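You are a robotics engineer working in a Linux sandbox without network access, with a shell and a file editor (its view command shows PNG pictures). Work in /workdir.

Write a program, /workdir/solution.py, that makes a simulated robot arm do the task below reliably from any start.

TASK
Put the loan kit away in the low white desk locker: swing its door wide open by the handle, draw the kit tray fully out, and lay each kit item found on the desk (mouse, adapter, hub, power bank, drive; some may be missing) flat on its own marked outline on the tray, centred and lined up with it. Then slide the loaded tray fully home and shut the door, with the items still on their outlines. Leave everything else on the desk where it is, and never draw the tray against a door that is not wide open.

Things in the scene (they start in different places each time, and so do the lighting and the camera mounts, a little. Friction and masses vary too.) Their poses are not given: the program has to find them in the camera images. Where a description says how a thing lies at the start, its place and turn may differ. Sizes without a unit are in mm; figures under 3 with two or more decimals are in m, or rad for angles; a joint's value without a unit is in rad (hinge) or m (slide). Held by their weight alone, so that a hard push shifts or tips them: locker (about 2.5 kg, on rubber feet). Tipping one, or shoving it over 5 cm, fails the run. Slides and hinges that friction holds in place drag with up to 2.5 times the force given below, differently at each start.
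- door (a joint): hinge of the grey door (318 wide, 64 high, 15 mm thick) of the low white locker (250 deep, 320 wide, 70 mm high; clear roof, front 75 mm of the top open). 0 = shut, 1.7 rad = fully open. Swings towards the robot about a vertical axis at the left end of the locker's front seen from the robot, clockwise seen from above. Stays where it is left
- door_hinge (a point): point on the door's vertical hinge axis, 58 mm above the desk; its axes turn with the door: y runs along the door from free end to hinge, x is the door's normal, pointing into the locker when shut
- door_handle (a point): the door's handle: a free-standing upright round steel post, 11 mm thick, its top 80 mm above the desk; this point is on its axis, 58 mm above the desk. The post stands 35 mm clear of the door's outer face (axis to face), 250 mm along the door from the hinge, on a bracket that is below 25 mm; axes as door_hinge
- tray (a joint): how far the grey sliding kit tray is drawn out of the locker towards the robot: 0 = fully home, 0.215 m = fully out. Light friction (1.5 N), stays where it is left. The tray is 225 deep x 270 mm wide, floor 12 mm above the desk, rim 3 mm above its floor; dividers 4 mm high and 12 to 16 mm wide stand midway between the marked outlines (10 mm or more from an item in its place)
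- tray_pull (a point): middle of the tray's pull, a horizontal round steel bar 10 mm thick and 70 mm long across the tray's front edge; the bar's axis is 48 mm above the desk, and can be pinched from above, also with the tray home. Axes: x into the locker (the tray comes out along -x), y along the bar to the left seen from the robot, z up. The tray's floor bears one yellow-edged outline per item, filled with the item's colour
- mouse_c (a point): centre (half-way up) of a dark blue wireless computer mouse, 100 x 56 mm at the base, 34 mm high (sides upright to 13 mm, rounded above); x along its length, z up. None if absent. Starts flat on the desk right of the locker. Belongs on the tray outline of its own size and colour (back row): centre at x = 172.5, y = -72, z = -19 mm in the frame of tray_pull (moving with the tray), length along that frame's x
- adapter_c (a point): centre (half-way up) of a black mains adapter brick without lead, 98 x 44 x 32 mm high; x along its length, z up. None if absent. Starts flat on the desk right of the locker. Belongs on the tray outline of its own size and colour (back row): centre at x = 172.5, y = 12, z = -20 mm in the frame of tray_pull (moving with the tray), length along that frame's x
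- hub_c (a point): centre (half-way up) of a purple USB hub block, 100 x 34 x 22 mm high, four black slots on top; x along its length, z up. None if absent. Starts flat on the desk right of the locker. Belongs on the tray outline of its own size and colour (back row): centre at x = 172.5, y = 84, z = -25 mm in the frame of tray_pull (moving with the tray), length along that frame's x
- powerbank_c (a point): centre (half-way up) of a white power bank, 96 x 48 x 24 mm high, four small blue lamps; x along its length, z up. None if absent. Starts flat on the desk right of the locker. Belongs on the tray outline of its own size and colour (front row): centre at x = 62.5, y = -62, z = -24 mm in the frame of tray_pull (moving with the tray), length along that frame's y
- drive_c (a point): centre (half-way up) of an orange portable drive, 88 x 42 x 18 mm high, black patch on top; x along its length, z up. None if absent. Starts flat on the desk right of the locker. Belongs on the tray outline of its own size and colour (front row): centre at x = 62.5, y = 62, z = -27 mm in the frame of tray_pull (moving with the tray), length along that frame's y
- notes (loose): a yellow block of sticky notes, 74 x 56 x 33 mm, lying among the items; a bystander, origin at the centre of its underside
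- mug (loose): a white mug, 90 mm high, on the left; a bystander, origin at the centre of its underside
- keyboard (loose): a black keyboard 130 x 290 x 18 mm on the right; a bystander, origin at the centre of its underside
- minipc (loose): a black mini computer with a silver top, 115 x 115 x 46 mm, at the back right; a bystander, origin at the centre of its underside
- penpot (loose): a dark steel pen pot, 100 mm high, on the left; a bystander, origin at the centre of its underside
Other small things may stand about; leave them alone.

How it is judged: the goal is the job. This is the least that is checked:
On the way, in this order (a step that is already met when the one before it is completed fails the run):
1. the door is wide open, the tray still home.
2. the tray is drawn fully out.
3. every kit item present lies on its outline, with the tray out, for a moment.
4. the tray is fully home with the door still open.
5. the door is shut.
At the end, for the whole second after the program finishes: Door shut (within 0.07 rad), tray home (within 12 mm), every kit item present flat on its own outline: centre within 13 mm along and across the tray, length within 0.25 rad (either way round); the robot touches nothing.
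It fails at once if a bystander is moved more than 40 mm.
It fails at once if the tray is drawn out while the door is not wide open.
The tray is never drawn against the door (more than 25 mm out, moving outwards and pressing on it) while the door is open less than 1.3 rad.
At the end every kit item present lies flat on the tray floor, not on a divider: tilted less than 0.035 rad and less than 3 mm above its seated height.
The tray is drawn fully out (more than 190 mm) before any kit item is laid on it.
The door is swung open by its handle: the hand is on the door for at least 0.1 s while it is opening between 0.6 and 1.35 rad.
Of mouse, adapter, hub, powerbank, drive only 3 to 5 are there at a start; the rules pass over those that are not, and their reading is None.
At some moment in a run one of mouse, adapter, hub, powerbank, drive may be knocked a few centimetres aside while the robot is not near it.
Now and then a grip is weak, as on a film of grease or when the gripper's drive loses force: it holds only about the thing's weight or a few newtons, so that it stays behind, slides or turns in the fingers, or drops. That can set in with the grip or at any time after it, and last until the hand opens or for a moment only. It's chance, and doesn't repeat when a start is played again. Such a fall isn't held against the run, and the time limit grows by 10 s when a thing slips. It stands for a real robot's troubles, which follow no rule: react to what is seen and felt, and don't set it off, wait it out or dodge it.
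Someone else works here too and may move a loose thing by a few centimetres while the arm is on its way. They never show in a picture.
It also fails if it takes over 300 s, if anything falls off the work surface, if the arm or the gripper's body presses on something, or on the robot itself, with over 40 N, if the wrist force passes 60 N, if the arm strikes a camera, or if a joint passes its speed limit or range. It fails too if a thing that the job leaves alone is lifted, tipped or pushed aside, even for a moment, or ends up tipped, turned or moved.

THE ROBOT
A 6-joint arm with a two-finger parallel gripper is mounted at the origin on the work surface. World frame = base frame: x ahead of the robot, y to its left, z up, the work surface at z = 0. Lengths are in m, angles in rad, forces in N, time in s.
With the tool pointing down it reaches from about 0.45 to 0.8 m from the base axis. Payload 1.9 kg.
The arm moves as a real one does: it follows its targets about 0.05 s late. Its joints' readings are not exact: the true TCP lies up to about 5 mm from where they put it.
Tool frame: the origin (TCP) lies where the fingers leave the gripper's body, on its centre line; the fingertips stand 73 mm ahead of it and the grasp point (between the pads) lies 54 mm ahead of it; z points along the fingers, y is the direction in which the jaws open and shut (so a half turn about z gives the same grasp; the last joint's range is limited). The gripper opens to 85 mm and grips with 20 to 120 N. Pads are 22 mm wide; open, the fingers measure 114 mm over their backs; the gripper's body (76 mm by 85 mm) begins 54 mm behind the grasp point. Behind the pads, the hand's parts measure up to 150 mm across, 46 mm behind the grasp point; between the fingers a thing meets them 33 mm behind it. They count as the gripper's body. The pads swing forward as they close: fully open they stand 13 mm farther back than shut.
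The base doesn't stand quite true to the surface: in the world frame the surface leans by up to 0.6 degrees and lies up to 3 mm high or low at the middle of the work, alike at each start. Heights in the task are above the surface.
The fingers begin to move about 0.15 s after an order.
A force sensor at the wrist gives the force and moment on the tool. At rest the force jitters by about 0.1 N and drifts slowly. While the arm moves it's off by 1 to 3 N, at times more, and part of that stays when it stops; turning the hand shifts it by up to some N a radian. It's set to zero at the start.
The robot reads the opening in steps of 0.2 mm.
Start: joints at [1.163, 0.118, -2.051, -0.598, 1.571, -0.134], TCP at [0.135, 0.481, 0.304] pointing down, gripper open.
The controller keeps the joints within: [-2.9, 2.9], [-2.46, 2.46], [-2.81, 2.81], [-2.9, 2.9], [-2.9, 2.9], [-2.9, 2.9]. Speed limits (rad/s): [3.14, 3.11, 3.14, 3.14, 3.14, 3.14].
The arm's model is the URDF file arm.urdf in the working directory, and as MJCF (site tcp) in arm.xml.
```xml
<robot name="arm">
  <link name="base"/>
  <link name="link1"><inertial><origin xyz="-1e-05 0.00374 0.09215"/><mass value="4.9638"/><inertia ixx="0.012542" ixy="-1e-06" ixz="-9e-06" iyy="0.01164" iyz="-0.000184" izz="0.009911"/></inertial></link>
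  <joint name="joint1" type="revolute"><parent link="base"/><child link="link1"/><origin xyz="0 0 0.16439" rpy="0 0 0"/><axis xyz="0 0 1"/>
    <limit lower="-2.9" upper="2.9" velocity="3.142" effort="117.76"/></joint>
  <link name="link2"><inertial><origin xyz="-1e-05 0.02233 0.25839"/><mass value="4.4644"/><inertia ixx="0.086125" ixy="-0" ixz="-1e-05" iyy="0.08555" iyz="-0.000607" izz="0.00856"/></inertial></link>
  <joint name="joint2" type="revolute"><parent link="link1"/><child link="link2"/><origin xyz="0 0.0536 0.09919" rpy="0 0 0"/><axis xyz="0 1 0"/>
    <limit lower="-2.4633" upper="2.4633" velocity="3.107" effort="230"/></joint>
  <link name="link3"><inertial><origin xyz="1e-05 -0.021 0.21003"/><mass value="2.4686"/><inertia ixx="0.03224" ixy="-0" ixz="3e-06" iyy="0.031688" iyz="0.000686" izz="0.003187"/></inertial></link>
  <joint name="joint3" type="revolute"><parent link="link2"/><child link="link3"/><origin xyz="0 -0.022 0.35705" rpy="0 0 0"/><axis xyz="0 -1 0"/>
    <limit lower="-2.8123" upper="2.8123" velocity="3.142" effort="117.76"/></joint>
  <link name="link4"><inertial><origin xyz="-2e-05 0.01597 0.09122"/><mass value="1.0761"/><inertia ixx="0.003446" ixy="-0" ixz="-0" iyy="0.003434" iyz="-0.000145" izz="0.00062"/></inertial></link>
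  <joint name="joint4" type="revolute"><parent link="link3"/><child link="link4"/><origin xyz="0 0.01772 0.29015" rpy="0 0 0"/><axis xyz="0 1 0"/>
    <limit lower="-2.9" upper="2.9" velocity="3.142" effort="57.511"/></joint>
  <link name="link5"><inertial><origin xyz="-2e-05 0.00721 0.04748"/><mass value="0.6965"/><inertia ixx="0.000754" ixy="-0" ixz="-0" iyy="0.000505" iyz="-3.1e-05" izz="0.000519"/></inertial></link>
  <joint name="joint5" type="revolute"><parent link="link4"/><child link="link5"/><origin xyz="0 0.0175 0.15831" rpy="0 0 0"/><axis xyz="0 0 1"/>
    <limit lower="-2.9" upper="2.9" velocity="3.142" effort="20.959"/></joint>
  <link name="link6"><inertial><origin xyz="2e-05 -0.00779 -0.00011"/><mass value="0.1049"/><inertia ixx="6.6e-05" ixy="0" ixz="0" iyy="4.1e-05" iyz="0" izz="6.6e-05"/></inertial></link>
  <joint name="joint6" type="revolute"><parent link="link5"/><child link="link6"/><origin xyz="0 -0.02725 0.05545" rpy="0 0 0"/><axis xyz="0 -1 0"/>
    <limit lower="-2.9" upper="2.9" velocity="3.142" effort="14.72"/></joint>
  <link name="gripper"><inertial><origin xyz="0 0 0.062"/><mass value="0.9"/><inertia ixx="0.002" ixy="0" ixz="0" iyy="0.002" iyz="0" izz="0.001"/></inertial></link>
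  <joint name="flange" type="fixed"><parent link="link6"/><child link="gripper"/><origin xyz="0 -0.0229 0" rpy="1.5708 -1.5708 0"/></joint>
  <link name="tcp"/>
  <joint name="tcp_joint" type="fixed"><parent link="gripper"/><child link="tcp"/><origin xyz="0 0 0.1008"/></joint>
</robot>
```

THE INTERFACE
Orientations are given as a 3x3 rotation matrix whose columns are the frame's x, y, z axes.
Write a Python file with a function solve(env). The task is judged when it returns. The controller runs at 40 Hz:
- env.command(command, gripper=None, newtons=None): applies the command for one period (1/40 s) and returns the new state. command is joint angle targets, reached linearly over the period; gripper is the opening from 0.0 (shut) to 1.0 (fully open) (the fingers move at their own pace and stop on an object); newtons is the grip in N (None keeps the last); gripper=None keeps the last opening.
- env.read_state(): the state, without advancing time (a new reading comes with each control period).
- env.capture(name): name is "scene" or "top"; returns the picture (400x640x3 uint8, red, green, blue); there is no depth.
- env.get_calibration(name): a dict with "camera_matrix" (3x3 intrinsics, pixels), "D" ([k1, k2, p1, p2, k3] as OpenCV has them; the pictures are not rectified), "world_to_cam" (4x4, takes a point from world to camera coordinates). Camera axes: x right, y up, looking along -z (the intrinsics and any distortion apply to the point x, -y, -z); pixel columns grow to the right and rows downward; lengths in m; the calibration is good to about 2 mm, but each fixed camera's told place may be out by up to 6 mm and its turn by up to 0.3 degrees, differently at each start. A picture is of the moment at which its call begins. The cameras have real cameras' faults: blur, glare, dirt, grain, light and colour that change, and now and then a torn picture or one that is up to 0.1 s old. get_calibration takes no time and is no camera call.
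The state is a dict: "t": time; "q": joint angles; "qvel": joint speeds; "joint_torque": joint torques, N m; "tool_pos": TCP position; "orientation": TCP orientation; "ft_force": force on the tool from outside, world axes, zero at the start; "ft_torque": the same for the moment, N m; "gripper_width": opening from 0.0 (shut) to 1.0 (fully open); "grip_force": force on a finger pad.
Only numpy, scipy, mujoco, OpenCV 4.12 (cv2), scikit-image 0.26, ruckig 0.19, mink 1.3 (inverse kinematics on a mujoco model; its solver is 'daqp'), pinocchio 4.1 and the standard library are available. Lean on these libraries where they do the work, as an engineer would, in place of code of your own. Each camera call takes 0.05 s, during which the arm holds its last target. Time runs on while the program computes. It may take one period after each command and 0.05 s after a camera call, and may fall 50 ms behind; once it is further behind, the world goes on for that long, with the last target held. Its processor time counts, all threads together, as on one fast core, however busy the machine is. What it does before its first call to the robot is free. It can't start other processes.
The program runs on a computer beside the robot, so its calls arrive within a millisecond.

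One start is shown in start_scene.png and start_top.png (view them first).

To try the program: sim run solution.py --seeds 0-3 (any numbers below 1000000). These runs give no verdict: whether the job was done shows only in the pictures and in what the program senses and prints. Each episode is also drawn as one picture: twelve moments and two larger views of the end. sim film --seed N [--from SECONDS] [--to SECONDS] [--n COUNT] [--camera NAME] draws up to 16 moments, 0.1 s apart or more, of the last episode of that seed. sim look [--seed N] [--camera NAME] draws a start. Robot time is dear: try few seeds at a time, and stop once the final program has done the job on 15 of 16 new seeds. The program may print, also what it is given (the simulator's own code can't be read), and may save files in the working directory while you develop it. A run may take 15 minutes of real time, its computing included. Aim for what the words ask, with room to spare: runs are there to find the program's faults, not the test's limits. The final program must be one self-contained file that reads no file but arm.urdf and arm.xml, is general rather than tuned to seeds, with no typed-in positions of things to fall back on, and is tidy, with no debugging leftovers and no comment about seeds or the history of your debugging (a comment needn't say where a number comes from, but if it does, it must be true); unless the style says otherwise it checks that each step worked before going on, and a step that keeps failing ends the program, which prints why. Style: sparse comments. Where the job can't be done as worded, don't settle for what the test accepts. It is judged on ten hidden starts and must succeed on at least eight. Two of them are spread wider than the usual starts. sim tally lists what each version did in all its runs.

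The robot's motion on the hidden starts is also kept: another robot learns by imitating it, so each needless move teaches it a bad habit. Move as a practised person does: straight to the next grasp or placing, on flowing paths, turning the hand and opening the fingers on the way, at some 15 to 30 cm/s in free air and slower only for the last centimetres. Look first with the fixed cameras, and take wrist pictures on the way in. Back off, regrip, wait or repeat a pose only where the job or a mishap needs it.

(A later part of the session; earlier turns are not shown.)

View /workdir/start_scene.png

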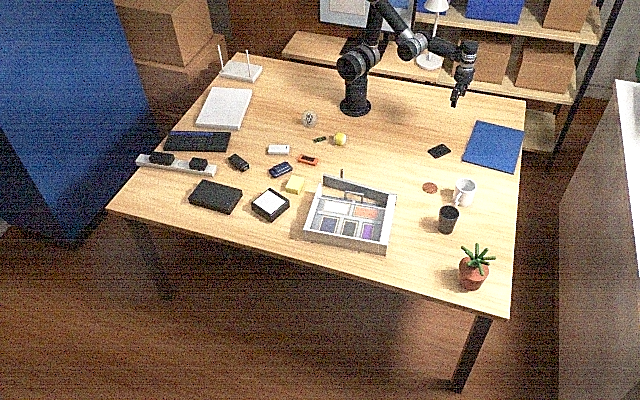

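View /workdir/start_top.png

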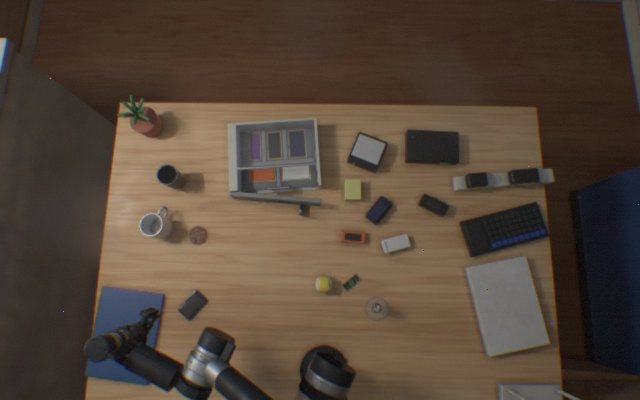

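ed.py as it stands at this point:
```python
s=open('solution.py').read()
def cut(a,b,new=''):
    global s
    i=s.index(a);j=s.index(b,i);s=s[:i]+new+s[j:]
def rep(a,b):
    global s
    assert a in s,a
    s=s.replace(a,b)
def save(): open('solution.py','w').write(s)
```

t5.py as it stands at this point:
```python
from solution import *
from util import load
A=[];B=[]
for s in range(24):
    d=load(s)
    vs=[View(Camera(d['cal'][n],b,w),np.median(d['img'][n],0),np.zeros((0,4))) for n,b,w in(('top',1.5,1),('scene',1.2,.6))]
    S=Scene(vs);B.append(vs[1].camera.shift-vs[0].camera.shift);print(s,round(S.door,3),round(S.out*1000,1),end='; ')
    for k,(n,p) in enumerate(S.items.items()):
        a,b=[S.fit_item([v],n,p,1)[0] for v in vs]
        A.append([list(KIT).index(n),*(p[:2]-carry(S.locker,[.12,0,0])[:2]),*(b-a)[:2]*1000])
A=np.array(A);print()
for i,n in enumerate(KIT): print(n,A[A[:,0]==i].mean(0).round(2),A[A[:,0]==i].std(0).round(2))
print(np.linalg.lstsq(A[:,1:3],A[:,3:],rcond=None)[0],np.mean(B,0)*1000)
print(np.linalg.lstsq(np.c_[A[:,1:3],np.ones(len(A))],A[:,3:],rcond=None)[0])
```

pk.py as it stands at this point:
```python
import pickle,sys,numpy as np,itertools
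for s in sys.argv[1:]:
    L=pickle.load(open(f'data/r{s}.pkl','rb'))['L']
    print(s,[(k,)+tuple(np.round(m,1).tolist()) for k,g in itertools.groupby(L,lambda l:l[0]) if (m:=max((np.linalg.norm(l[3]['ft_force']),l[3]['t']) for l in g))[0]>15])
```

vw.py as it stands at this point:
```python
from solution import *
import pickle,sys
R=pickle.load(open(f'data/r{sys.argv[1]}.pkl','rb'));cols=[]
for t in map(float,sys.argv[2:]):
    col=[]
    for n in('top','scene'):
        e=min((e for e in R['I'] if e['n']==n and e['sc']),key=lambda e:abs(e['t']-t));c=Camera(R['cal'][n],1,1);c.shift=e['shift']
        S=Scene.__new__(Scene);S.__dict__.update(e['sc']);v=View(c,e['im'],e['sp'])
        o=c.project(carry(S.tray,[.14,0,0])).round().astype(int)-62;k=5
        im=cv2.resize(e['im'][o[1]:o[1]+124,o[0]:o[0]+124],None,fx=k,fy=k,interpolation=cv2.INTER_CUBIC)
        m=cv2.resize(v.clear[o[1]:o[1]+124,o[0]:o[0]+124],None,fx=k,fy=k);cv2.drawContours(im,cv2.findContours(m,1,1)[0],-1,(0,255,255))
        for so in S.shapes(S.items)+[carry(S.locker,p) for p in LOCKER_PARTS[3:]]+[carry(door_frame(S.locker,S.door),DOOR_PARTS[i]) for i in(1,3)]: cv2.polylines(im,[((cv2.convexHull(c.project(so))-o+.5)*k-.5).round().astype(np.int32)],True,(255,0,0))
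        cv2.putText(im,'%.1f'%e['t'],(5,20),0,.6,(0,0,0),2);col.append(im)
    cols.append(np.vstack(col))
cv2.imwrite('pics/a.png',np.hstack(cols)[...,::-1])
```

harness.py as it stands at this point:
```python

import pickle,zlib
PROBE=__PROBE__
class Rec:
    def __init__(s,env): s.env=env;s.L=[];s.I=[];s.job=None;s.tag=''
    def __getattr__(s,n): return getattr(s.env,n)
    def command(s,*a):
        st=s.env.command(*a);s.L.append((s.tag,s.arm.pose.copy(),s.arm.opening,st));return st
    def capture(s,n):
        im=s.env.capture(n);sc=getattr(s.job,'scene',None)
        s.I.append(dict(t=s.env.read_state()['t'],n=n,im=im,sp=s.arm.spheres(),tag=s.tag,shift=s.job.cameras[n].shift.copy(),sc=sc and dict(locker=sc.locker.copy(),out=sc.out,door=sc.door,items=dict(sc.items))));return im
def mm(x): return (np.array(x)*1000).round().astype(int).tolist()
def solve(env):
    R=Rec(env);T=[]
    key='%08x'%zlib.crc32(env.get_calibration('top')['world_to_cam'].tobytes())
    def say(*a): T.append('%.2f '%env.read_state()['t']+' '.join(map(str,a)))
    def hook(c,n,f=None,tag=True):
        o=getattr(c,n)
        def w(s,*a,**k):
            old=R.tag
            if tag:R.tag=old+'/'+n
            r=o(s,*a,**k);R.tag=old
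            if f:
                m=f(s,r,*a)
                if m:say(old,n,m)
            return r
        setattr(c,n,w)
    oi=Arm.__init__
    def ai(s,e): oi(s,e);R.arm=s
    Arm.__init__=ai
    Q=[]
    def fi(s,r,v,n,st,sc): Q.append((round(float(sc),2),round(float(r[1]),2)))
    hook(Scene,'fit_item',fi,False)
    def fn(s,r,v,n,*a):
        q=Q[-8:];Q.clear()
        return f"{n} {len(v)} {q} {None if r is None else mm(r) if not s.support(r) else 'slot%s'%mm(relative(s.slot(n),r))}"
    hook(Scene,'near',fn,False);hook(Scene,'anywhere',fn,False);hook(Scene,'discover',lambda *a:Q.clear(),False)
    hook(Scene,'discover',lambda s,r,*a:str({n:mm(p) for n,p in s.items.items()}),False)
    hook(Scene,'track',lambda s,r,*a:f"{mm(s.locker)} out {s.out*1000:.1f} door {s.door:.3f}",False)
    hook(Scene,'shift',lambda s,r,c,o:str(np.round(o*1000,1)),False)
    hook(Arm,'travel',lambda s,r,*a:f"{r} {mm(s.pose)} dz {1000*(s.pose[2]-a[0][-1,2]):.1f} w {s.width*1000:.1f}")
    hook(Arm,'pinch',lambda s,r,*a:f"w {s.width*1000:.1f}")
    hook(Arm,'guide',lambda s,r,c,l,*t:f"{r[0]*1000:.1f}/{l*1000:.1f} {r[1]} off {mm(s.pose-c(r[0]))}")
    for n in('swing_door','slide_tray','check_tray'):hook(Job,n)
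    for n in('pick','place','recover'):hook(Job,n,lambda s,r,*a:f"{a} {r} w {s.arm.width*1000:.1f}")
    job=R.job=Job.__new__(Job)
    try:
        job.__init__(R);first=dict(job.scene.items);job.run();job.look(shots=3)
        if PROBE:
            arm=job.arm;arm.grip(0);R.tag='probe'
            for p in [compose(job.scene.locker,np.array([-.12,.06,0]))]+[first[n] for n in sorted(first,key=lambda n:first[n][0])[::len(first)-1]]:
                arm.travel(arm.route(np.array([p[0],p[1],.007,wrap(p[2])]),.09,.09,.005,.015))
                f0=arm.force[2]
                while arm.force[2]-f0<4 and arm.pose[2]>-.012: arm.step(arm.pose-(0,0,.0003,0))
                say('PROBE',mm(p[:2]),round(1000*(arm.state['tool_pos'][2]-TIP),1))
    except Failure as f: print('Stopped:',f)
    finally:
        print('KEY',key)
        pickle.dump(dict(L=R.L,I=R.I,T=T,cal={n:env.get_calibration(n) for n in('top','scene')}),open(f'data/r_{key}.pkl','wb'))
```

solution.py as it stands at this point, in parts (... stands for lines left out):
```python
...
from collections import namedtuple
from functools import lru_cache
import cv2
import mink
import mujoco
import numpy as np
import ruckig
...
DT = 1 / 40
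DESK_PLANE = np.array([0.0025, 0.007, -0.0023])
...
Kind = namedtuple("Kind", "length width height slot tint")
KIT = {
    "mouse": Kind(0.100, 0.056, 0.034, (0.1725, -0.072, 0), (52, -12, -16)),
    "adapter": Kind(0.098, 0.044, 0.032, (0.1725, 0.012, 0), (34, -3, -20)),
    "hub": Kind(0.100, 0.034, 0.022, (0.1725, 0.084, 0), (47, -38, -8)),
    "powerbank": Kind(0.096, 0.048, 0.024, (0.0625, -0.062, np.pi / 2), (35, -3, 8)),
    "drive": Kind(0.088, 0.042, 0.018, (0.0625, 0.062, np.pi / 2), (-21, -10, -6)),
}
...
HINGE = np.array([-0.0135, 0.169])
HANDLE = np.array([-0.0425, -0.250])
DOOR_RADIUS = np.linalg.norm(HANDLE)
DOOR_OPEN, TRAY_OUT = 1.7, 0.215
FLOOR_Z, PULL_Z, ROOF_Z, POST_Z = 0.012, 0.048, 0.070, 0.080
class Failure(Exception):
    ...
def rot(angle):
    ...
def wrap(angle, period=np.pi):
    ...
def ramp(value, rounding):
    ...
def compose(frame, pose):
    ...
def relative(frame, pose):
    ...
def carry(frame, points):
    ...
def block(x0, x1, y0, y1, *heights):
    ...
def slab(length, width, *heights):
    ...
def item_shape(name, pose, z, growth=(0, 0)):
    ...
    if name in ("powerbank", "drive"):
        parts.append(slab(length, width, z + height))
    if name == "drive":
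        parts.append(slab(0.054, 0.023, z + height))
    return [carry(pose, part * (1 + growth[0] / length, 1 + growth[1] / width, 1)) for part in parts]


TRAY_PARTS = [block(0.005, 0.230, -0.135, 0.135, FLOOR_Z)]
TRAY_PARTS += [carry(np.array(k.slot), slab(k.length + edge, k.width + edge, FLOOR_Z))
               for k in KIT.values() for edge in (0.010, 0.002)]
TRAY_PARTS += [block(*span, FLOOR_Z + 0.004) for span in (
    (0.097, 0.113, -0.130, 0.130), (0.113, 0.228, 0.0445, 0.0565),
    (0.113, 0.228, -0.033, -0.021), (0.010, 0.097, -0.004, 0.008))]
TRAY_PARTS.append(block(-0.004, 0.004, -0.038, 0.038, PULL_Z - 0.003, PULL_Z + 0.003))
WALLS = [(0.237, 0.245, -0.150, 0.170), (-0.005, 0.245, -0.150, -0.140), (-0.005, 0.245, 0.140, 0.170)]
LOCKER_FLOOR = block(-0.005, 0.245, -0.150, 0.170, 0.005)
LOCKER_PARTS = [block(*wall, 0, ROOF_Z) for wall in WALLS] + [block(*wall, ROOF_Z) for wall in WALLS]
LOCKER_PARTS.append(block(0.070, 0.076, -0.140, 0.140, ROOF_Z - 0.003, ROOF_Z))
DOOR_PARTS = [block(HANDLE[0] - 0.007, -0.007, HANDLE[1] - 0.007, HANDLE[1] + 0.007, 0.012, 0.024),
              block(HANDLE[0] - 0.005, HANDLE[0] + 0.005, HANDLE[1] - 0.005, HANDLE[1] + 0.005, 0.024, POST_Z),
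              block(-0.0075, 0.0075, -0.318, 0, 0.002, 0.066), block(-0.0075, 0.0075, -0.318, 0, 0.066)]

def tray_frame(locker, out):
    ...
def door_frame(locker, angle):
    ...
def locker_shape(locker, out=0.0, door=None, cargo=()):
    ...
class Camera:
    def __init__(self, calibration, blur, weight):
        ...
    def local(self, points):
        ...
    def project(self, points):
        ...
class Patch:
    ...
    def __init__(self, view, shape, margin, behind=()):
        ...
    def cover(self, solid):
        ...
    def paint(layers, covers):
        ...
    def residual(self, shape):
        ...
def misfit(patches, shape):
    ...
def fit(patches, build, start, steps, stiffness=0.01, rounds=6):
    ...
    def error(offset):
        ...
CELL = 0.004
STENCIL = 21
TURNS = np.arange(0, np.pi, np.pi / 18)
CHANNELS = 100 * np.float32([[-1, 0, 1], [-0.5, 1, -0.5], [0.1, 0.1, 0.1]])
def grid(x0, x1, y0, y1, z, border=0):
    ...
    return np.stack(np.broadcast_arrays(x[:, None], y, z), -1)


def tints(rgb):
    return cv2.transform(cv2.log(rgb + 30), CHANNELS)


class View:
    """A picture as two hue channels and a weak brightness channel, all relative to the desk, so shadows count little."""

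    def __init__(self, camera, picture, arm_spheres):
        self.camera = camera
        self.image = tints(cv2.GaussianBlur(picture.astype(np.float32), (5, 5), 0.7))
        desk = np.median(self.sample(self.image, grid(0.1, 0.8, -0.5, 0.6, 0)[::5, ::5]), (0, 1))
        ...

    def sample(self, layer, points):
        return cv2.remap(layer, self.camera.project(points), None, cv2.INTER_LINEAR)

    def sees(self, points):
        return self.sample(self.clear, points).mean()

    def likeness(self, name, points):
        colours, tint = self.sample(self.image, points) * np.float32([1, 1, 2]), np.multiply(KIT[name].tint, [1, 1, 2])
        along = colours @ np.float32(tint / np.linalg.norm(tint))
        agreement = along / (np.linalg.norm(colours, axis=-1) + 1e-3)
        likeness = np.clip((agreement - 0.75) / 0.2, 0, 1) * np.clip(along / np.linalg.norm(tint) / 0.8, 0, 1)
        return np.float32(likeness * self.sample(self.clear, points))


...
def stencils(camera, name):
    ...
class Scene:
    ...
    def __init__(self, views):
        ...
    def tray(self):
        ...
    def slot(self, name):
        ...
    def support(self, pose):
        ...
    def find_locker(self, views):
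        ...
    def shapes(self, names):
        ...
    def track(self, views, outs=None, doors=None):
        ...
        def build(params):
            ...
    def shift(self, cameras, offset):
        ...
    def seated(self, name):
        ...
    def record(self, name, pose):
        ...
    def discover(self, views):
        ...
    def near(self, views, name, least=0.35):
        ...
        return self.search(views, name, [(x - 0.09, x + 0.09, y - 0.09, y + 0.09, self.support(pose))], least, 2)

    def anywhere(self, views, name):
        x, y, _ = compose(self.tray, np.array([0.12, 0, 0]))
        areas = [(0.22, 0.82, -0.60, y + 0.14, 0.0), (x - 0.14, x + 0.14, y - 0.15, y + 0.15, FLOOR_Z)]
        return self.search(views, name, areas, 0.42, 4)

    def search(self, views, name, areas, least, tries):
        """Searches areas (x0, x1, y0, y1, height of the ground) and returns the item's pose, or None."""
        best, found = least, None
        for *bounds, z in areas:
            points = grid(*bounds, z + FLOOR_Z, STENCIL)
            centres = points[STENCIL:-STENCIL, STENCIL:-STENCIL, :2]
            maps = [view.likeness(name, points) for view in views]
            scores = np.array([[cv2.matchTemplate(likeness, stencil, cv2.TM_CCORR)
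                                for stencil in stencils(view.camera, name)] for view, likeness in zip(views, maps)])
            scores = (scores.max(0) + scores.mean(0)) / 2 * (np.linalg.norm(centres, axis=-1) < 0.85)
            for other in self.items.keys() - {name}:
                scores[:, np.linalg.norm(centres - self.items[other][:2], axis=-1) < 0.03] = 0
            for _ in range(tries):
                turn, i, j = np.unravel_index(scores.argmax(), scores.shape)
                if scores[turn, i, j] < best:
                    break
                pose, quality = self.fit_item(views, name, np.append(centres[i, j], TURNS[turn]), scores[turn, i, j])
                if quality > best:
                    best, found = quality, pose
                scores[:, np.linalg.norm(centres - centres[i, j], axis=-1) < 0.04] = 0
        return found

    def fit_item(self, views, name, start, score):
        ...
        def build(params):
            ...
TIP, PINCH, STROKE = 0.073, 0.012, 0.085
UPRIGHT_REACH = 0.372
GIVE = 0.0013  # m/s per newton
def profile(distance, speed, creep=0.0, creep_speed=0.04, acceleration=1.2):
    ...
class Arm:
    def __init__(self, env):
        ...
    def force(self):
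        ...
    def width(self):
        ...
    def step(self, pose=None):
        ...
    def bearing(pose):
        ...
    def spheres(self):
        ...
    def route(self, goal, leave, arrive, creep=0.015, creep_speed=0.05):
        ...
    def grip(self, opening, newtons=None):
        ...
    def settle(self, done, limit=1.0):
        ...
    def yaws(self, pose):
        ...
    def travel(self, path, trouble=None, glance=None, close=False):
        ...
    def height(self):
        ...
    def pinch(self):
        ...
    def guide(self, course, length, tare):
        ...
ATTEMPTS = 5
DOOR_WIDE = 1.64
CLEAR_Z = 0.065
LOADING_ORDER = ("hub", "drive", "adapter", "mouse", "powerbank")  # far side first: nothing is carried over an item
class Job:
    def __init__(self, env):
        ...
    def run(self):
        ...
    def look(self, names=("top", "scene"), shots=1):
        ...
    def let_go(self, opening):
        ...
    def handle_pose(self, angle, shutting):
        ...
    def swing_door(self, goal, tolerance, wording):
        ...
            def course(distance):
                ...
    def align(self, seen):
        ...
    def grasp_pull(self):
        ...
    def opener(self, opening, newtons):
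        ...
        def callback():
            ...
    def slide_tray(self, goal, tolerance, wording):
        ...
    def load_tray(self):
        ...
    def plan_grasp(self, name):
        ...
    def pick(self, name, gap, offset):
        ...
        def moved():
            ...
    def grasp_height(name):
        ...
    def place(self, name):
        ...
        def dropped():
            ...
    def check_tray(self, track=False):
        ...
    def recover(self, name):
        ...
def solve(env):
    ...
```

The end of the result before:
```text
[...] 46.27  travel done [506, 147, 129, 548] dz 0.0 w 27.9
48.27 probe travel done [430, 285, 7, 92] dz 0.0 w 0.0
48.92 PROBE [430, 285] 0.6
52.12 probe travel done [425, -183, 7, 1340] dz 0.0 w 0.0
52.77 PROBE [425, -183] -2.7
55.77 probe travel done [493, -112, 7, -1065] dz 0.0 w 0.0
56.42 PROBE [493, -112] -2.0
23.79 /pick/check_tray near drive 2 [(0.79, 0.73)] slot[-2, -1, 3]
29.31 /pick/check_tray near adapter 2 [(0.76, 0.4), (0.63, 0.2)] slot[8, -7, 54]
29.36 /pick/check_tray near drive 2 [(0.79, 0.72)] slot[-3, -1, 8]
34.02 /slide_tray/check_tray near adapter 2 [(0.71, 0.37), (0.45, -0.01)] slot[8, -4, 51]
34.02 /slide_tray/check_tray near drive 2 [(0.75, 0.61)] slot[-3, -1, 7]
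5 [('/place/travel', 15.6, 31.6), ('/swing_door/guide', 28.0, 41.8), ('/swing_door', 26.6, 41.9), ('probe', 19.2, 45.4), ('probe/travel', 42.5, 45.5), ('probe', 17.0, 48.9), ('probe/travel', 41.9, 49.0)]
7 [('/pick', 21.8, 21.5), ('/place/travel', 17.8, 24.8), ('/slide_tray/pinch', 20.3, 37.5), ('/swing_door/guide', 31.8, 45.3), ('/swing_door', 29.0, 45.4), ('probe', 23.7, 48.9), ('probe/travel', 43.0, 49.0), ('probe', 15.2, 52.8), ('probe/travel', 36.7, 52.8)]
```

```bash
cd /workdir; sed -i "s/cal={n:env.get_calibration(n) for n in('top','scene')})/cal=CAL)/; s/    R=Rec(env);T=\[\]/    R=Rec(env);T=[];CAL={n:env.get_calibration(n) for n in('top','scene')}/" harness.py; cat > vw2.py <<'E'
from solution import *
import pickle,sys
cols=[]
for a in sys.argv[1:]:
    s,t=a.split(':');t=float(t);R=pickle.load(open(f'data/r{s}.pkl','rb'))
    col=[]
    for n in('top','scene'):
        e=min((e for e in R['I'] if e['n']==n and e['sc']),key=lambda e:abs(e['t']-t));c=Camera(R['cal'][n],1,1);c.shift=e['shift']
        S=Scene.__new__(Scene);S.__dict__.update(e['sc'])
        o=c.project(carry(S.tray,[.12,0,.02])).round().astype(int)-46;k=4
        im=cv2.resize(e['im'][o[1]:o[1]+92,o[0]:o[0]+92],None,fx=k,fy=k,interpolation=cv2.INTER_CUBIC)
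        cv2.putText(im,'%s %.1f'%(s,e['t']),(5,20),0,.6,(255,0,0),2);col.append(im)
    cols.append(np.vstack(col))
while len(cols)%5: cols.append(cols[0]*0)
cv2.imwrite('pics/a.png',np.vstack([np.hstack(cols[i:i+5]) for i in range(0,len(cols),5)])[...,::-1])
E
python3 vw2.py 5:18 5:29.3 5:34 5:36.3 5:42 7:14.5 7:28 7:37.4 7:39.8 7:45.5
```

View /workdir/pics/a.png

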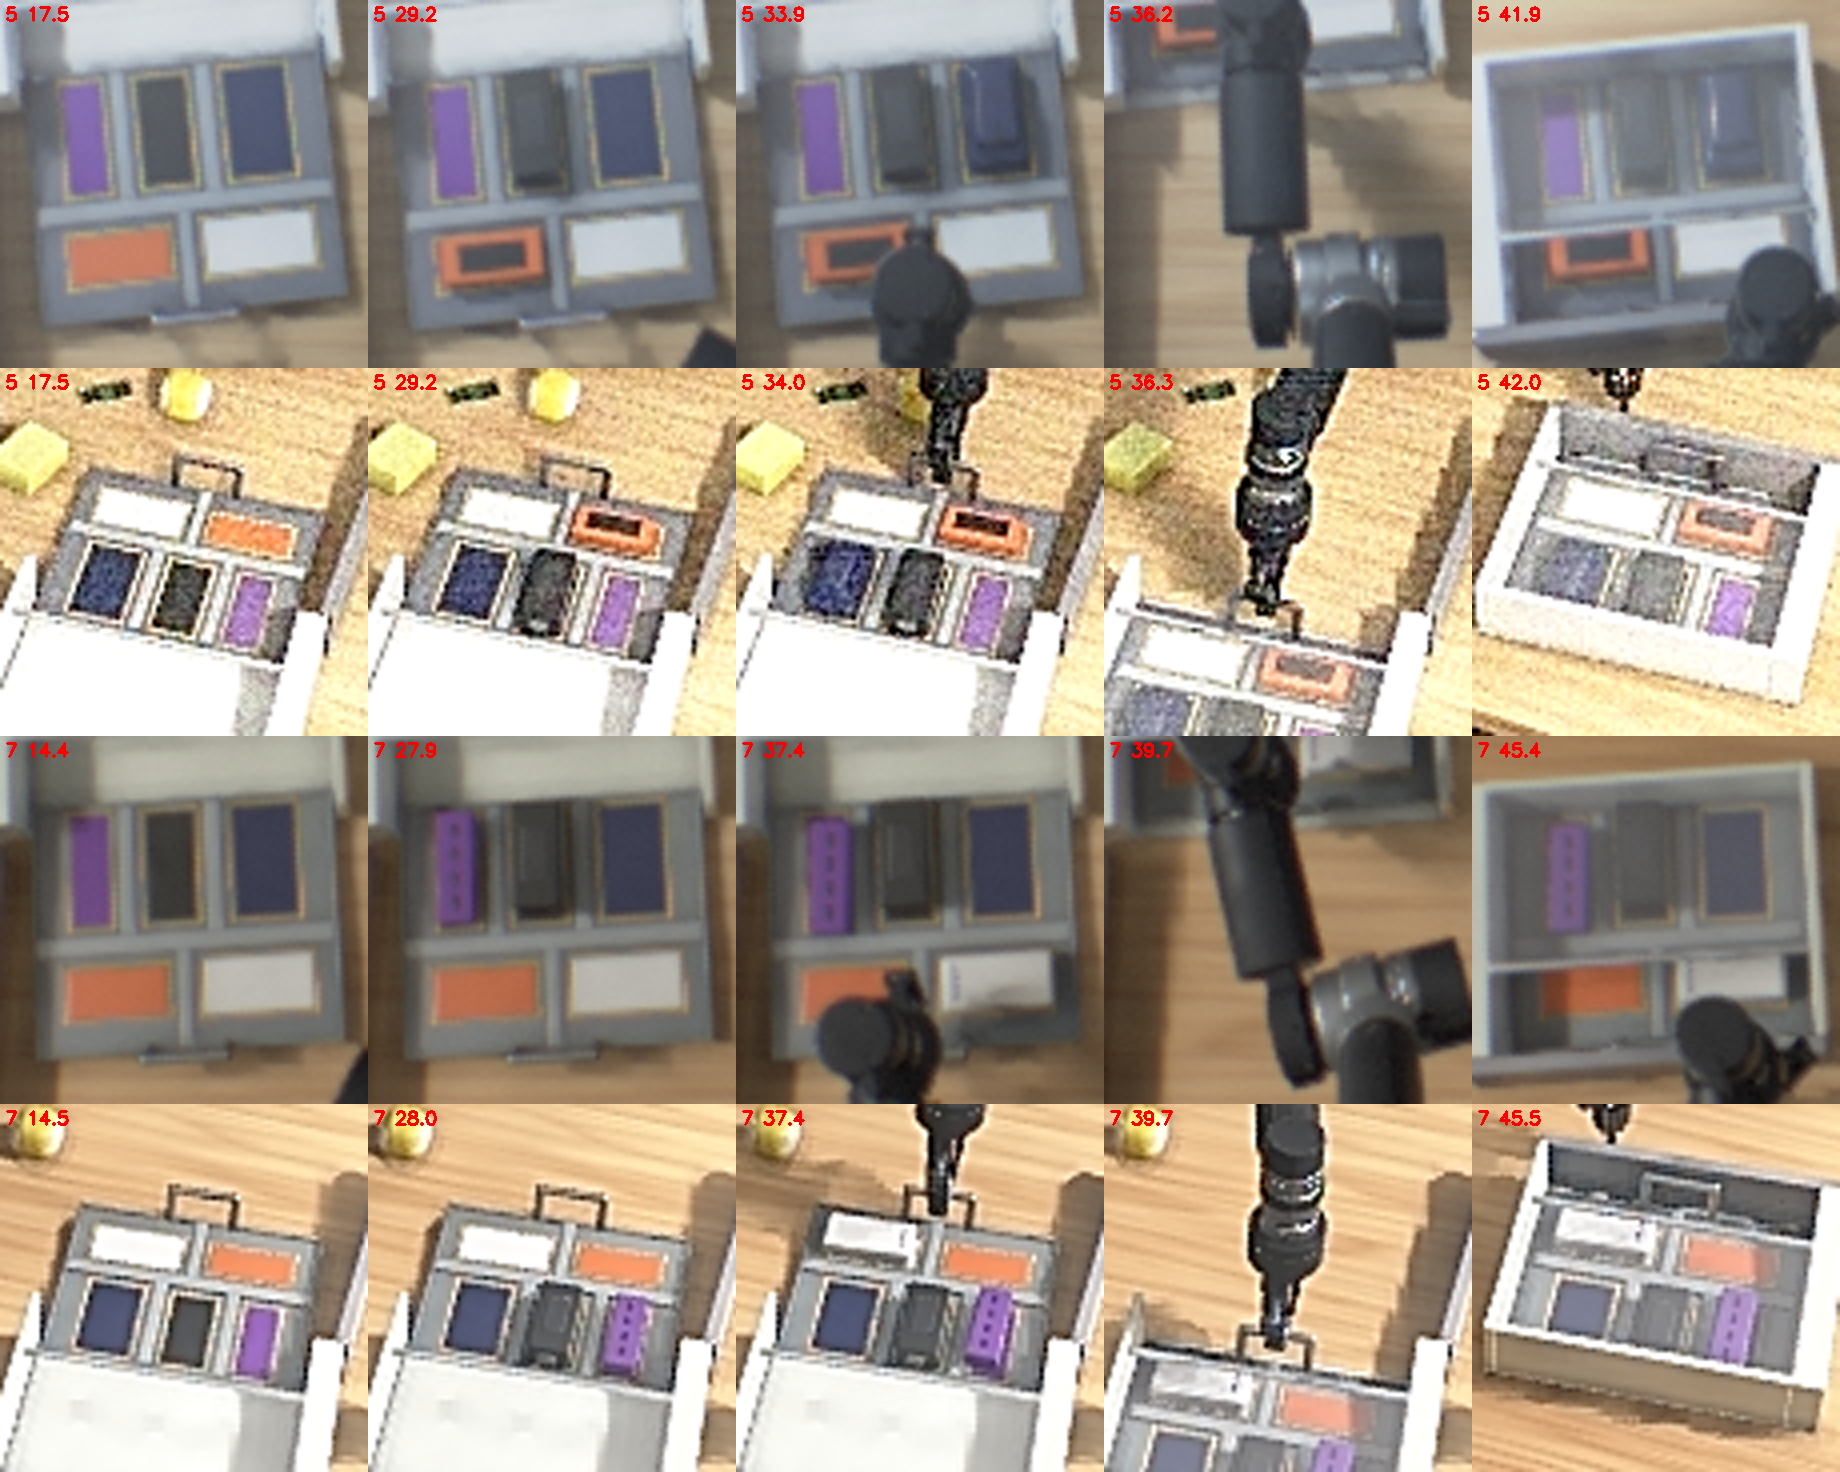

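```bash
cd /workdir; cat > t7.py <<'E'
from solution import *
import solution as M,pickle
names='tf tr tw ff fz xf xb0 xb1 yr0 yr1 yl0 yl1 sx hx hy dx dlen d0 oz'.split()
g0=np.array([5,230,135,-5,5,-5,237,245,-150,-140,140,170,73,-13.5,169,0,-318,0,12])/1000
TP=[p.copy() for p in TRAY_PARTS]
def setg(g):
    tf,tr,tw,ff,fz,xf,xb0,xb1,yr0,yr1,yl0,yl1,sx,hx,hy,dx,dlen,d0,oz=g
    M.TRAY_PARTS=[block(tf,tr,-tw,tw,.005,.015)]+[p+(0,0,oz-.012) for p in TP[1:11]]+TP[11:]
    W=[(xb0,xb1,yr0,yl1),(xf,xb1,yr0,yr1),(xf,xb1,yl0,yl1)]
    M.LOCKER_FLOOR=block(ff,xb1,yr0,yl1,.005)
    M.LOCKER_PARTS=[block(*w,0,.07) for w in W]+[block(*w,.07) for w in W]+[block(sx-.003,sx+.003,-.14,.14,.067,.07)]
    M.HINGE=np.array([hx,hy])
    M.DOOR_PARTS=[p+(dx,0,0) for p in DOOR_PARTS[:2]]+[block(dx-.0075,dx+.0075,dlen,d0,.002,.066),block(dx-.0075,dx+.0075,dlen,d0,.066)]
C=[]
for s,t in((1,15.1),(3,14.6),(5,17.5),(7,14.4)):
    R=pickle.load(open(f'data/r{s}.pkl','rb'))
    first=[e for e in R['I'] if e['sc']][0]
    for tt,out in((0,0),(t,.215)):
      for n,b,w in(('top',1.5,1),('scene',1.2,.6)):
        e=min((e for e in R['I'] if e['n']==n),key=lambda e:abs(e['t']-tt));c=Camera(R['cal'][n],b,w);f=e if e['sc'] else first;c.shift=f['shift'];sc=f['sc']
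        v=View(c,e['im'],e['sp']);C.append([np.append(sc['locker'],sc['door']),out,[Patch(v,locker_shape(sc['locker'],out,sc['door']),4)]])
g=g0.copy()
for it in range(5):
    setg(g);Js=[];rs=[]
    for c in C:
        B=lambda p:locker_shape(p[:3],c[1],p[3]);st=np.array([.001,.001,.005,.004])
        setg(g);c[0]=fit(c[2],B,c[0],st);r=misfit(c[2],B(c[0]))
        P=np.array([misfit(c[2],B(c[0]+h))-r for h in np.diag(st/2)])
        J=[]
        for h in np.eye(len(g))*.0005: setg(g+h);J.append(2*(misfit(c[2],B(c[0]))-r))
        J=np.array(J);J-=np.linalg.lstsq(P.T,J.T,rcond=None)[0].T@P;Js.append(J);rs.append(r)
    J=np.hstack(Js);r=np.hstack(rs);g-=np.linalg.solve(J@J.T+20*np.eye(len(g)),J@r)*.0013
    print(r@r)
print({n:(round(a*1000,1),round(b*1000,1)) for n,a,b in zip(names,g0.tolist(),g.tolist())})
for c in C: print((c[0]*1000).round(1),c[1])
E
python3 t7.py
```

```text
1319084.070444026
1177833.5226168602
1179088.0934140924
1177602.8807739383
1176411.42269573
{'tf': (5.0, 6.2), 'tr': (230.0, 233.5), 'tw': (135.0, 136.1), 'ff': (-5.0, -5.3), 'fz': (5.0, 5.0), 'xf': (-5.0, -6.3), 'xb0': (237.0, 241.1), 'xb1': (245.0, 236.8), 'yr0': (-150.0, -149.2), 'yr1': (-140.0, -137.3), 'yl0': (140.0, 140.2), 'yl1': (170.0, 166.3), 'sx': (73.0, 72.8), 'hx': (-13.5, -17.2), 'hy': (169.0, 172.5), 'dx': (0.0, 9.8), 'dlen': (-318.0, -312.9), 'd0': (0.0, 0.0), 'oz': (12.0, 12.9)}
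[595.9 220.5 179.3  81.2] 0
[608.4 214.6 182.5  77.3] 0
[ 593.6  224.1  164.7 1656.4] 0.215
[ 593.8  224.9  168.4 1676.5] 0.215
[523.4 119.3 134.   39.7] 0
[529.  122.6 132.1  34.4] 0
[ 523.3  118.7  136.3 1646.2] 0.215
[ 525.9  117.4  138.6 1653.5] 0.215
[613.2  93.7  95.5  39. ] 0
[611.7  87.7  99.7  22.3] 0
[ 615.    97.6   94.9 1650.8] 0.215
[ 616.7   95.6  102.1 1665.8] 0.215
[558.3 235.4  97.3  70.9] 0
[553.3 243.2  93.6  78.6] 0
[ 560.   237.6   94.7 1670. ] 0.215
[ 558.5  237.    89.3 1683.8] 0.215
```

```bash
cd /workdir; python3 - <<'E'
from ed import *
rep("block(0.005, 0.230, -0.135, 0.135, FLOOR_Z)","block(0.007, 0.232, -0.135, 0.135, 0.006, FLOOR_Z + 0.002)")
rep("[(0.237, 0.245, -0.150, 0.170), (-0.005, 0.245, -0.150, -0.140), (-0.005, 0.245, 0.140, 0.170)]","[(0.237, 0.245, -0.150, 0.170), (-0.005, 0.245, -0.150, -0.139), (-0.005, 0.245, 0.140, 0.170)]")
rep("LOCKER_FLOOR = block(-0.005,","LOCKER_FLOOR = block(0.007,")
cut("def grid(","def tints",'''def grid(x0, x1, y0, y1, z, border=0, cell=CELL):
    x, y = (np.arange(-border, round((b - a) / cell) + border + 1) * cell + a for a, b in ((x0, x1), (y0, y1)))
    return np.stack(np.broadcast_arrays(x[:, None], y, z), -1)


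def within(points, frame, x0, x1, y0, y1):
    local = (points[..., :2] - frame[:2]) @ rot(frame[2])
    return (x0 <= local[..., 0]) & (local[..., 0] <= x1) & (y0 <= local[..., 1]) & (local[..., 1] <= y1)


''')
cut("    def sees(","    def likeness",'''    def clear_of(self, solids):
        """The pixels that neither the arm nor the solids cover."""
        mask = self.clear.copy()
        for solid in solids:
            outline = cv2.convexHull(self.camera.project(solid)).round().astype(np.int32)
            cv2.fillConvexPoly(mask, outline, 0)
            cv2.polylines(mask, [outline], True, 0, 2)
        return mask

''')
rep('''    def search(self''','''    def on_tray(self, views, name, around, reach):
        """Finds an item on the tray by comparison with the empty tray, where its outline looks just like it."""
        blanks, blank_frame = self.empty[self.out > TRAY_OUT / 2]
        kind, (x, y, _) = KIT[name], relative(self.tray, around)
        cell, border = 0.003, 28
        points = grid(x - reach, x + reach, y - reach, y + reach, FLOOR_Z, border, cell)
        centres = points[border:-border, border:-border, :2]
        floor = grid(0.01, 0.22, -0.13, 0.13, FLOOR_Z, cell=0.008)
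        fill = carry(np.array(kind.slot), grid(-0.036, 0.004, -0.008, 0.008, FLOOR_Z))
        cover = self.shapes(n for n in self.items if n != name) + [carry(self.locker, p) for p in LOCKER_PARTS[3:]]
        evidence = []
        for view, blank in zip(views, blanks):
            def pair(where):
                return view.sample(view.image, carry(self.tray, where)), blank.sample(blank.image, carry(blank_frame, where))

            now, then = pair(points)
            now -= np.median(np.subtract(*pair(floor)), (0, 1))
            as_item = surprise(now - np.median(pair(fill)[1], (0, 1)), 9 if name == "powerbank" else 6, 2.5)
            if name == "drive":
                as_item = np.minimum(as_item, surprise(now - (20, -5, -16), 5, 5))
            as_tray = np.minimum(surprise(now - then, 1, 1), SH + surprise(now - then, 11, 3))
            seen = view.sample(view.clear_of(cover), carry(self.tray, points)) \\
                & blank.sample(blank.clear, carry(blank_frame, points))
            eye = np.linalg.inv(view.camera.transform)[:3, 3]
            lean = (around[:2] - eye[:2]) @ rot(self.tray[2]) / (eye[2] - 0.04)
            evidence.append((np.float32((as_tray - as_item) * seen), lean))

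        def match(turn):
            total, solid = 0, item_shape(name, np.array([0, 0, turn]), 0)[0]
            for odds, lean in evidence:
                corners = ((solid[:, :2] + solid[:, 2:] * lean) / cell + border)[:, ::-1] * 3 + 1
                mask = np.zeros((3 * (2 * border + 1),) * 2, np.uint8)
                cv2.fillConvexPoly(mask, cv2.convexHull(corners.round().astype(np.int32)), 255)
                mask = cv2.resize(mask, None, fx=1 / 3, fy=1 / 3, interpolation=cv2.INTER_AREA)
                total = total + cv2.matchTemplate(odds, mask / np.float32(255), cv2.TM_CCORR)
            return total

        turns = max(TURNS, key=lambda turn: match(turn).max()) + np.linspace(-0.14, 0.14, 9)
        scores = np.array([match(turn) for turn in turns])
        peak = np.unravel_index(scores.argmax(), scores.shape)
        weights = np.exp((scores - scores[peak]) / TEMP) * (np.linalg.norm(centres - centres[peak[1:]], axis=-1) < 0.012)
        weights /= weights.sum()
        self.dbg = scores[peak]
        if scores[peak] < 50:
            return None
        return compose(self.tray, np.append(np.tensordot(weights.sum(0), centres, 2), weights.sum((1, 2)) @ turns))

    def search(self''')
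rep("class View:",'''SH, TEMP = 0.5, 20
def surprise(difference, darker, lighter):
    """How unlikely a difference in tint is, when brightness may vary within the given bounds."""
    shade = difference[..., 2] - np.clip(difference[..., 2], -darker, lighter)
    return np.minimum((difference[..., 0] / 13) ** 2 + (difference[..., 1] / 9) ** 2 + (shade / 2) ** 2, 4)


class View:''')
save()
E
cat > t8.py <<'E'
from solution import *
import solution as M,pickle,sys,time
def mk(R,e):
    c=Camera(R['cal'][e['n']],*{'top':(1.5,1),'scene':(1.2,.6)}[e['n']]);c.shift=e['shift'];return View(c,e['im'],e['sp'])
for s,tb,ts in((1,15.1,(22.1,29,36.1,43.1,48.1,60.2,63.3,71.6)),(5,17.5,(23.7,29.2,33.9,41.9)),(7,14.4,(21.3,27.9,37.4,45.4))):
    R=pickle.load(open(f'data/r{s}.pkl','rb'));first=[e for e in R['I'] if e['sc']][:2]
    for e in R['I'][:6]: e['sc']=first[0]['sc'];e['shift']=first[e['n']=='scene']['shift']
    def at(t,**k):
        es=[min((e for e in R['I'] if e['n']==n),key=lambda e:abs(e['t']-t)) for n in('top','scene')]
        S=Scene.__new__(Scene);S.__dict__.update(es[0]['sc']);S.items=dict(S.items);v=[mk(R,e) for e in es];S.track(v,**k);return v,S
    E={}
    for k,t in((False,0),(True,tb)): v,S=at(t);E[k]=(v,S.tray);print(S.out,S.door)
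    for t in ts:
        v,S=at(t,**({'doors':[0]} if t==ts[-1] else {}));S.empty=E;o=[]
        for n in KIT:
            t0=time.time();on=n in S.items and S.support(S.items[n])>0;p=S.on_tray(v,n,S.slot(n),.045)
            o.append(f"{n[0]}{'+' if on else '-'}{S.dbg:.0f}"+('' if p is None else str((relative(S.slot(n),p)*1000).round().astype(int).tolist())))
        print(s,t,*o,round(time.time()-t0,3))
E
OPENBLAS_NUM_THREADS=1 python3 t8.py; python3 t5.py | head -1
```

```text
-0.0017880296642102933 0.03653825658022264
0.21142141711526605 1.6459143715517979
1 22.1 m--1677 a--1620 h+-30 p--251 d--1097 0.03
1 29 m--1688 a--1606 h+-28 p--262 d+136[0, 11, -36] 0.03
1 36.1 m--1689 a+444[-8, 3, 2] h+-19 p--236 d+78[0, 11, -44] 0.03
1 43.1 m+-620 a+368[-9, 3, 1] h+-52 p--164 d+-56 0.03
1 48.1 m+-581 a+228[-9, 3, 1] h+2476[-8, 28, -25] p+878[0, -4, -8] d+-4 0.03
1 60.2 m+-183 a+38 h+-294 p+375[2, -4, 0] d+-247 0.03
1 63.3 m+-463 a+198[-10, 3, 7] h+-300 p+982[0, -3, 73] d+-95 0.031
1 71.6 m+-235 a+443[-15, 4, 6] h+-206 p+92[0, -10, 8] d+139[0, -6, 6] 0.03
-0.0016370793757969563 0.002810545596994174
0.21044569356790552 1.6273864964531333
5 23.7 m--1740 a--1585 h--1237 p--206 d+-2 0.031
5 29.2 m--1427 a+1086[4, -7, 30] h--1155 p--214 d+-29 0.03
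5 33.9 m+163[8, -6, 23] a+982[3, -6, 30] h--1228 p--94 d+-76 0.03
5 41.9 m+-204 a+124[-1, -34, -1262] h--1130 p--8 d+65[-5, -4, 21] 0.03
0.0010205350855126537 0.034400672492349016
0.2108901436201434 1.6440736830127027
7 21.3 m--1764 a--1353 h+-244 p--242 d--1138 0.03
7 27.9 m--1028 a+1436[4, -10, -80] h+-260 p--258 d--1180 0.03
7 37.4 m--1126 a+1027[7, -9, -68] h+547[-11, -9, -40] p+511[0, -2, 19] d--919 0.03
7 45.4 m--530 a+294[6, 4, -1548] h+1057[-10, -7, -40] p+-86 d--439 0.032
0 0.142 3.8; 1 0.042 -0.9; 2 0.113 1.4; 3 0.004 -0.3; 4 0.118 1.5; 5 0.012 -1.4; 6 0.185 0.7; 7 0.033 0.9; 8 0.175 1.9; 9 0.186 2.4; 10 0.093 0.9; 11 0.031 -0.4; 12 0.046 -0.7; 13 0.006 -1.1; 14 0.121 -0.7; 15 0.105 -0.6; 16 0.113 -1.4; 17 0.022 -1.7; 18 0.14 0.3; 19 0.08 0.5; 20 0.069 -0.5; 21 0.12 2.5; 22 0.072 1.2; 23 0.125 2.8;
```

```bash
cd /workdir; sed -i 's/^            evidence.append(/            DBG.append((name,now,then,as_item,as_tray,seen))\n&/; s/^SH, TEMP = 0.5, 20/&\nDBG=[]/' solution.py; cat >> t8.py <<'E'
def sh(a): return np.clip(np.stack([-a[...,0]/2+18-a[...,1]/3,a[...,1]*2/3,a[...,0]/2-18-a[...,1]/3],-1)*2.5+a[...,2:]*6+160,0,255)
def g(a): return np.clip(a[...,None]*np.ones(3),0,255)
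rows=[]
for k in (46,47,44,45,40,41,42,43,48,49,132,133,134,135,100,101):
    n,now,then,ai,at_,seen=DBG[k-10 if k in(44,45,48,49) else k]
    rows.append(np.hstack([x[18:-18,18:-18] for x in(sh(now),sh(then),g(255-ai*60),g(255-at_*60),g(128+(at_-ai)*seen*30))]))
im=np.hstack([np.vstack(rows[::2]),np.vstack(rows[1::2])])
cv2.imwrite('pics/a.png',cv2.resize(im,None,fx=3.6,fy=3.6,interpolation=0)[...,::-1].astype(np.uint8))
E
python3 t8.py >/dev/null
```

View /workdir/pics/a.png

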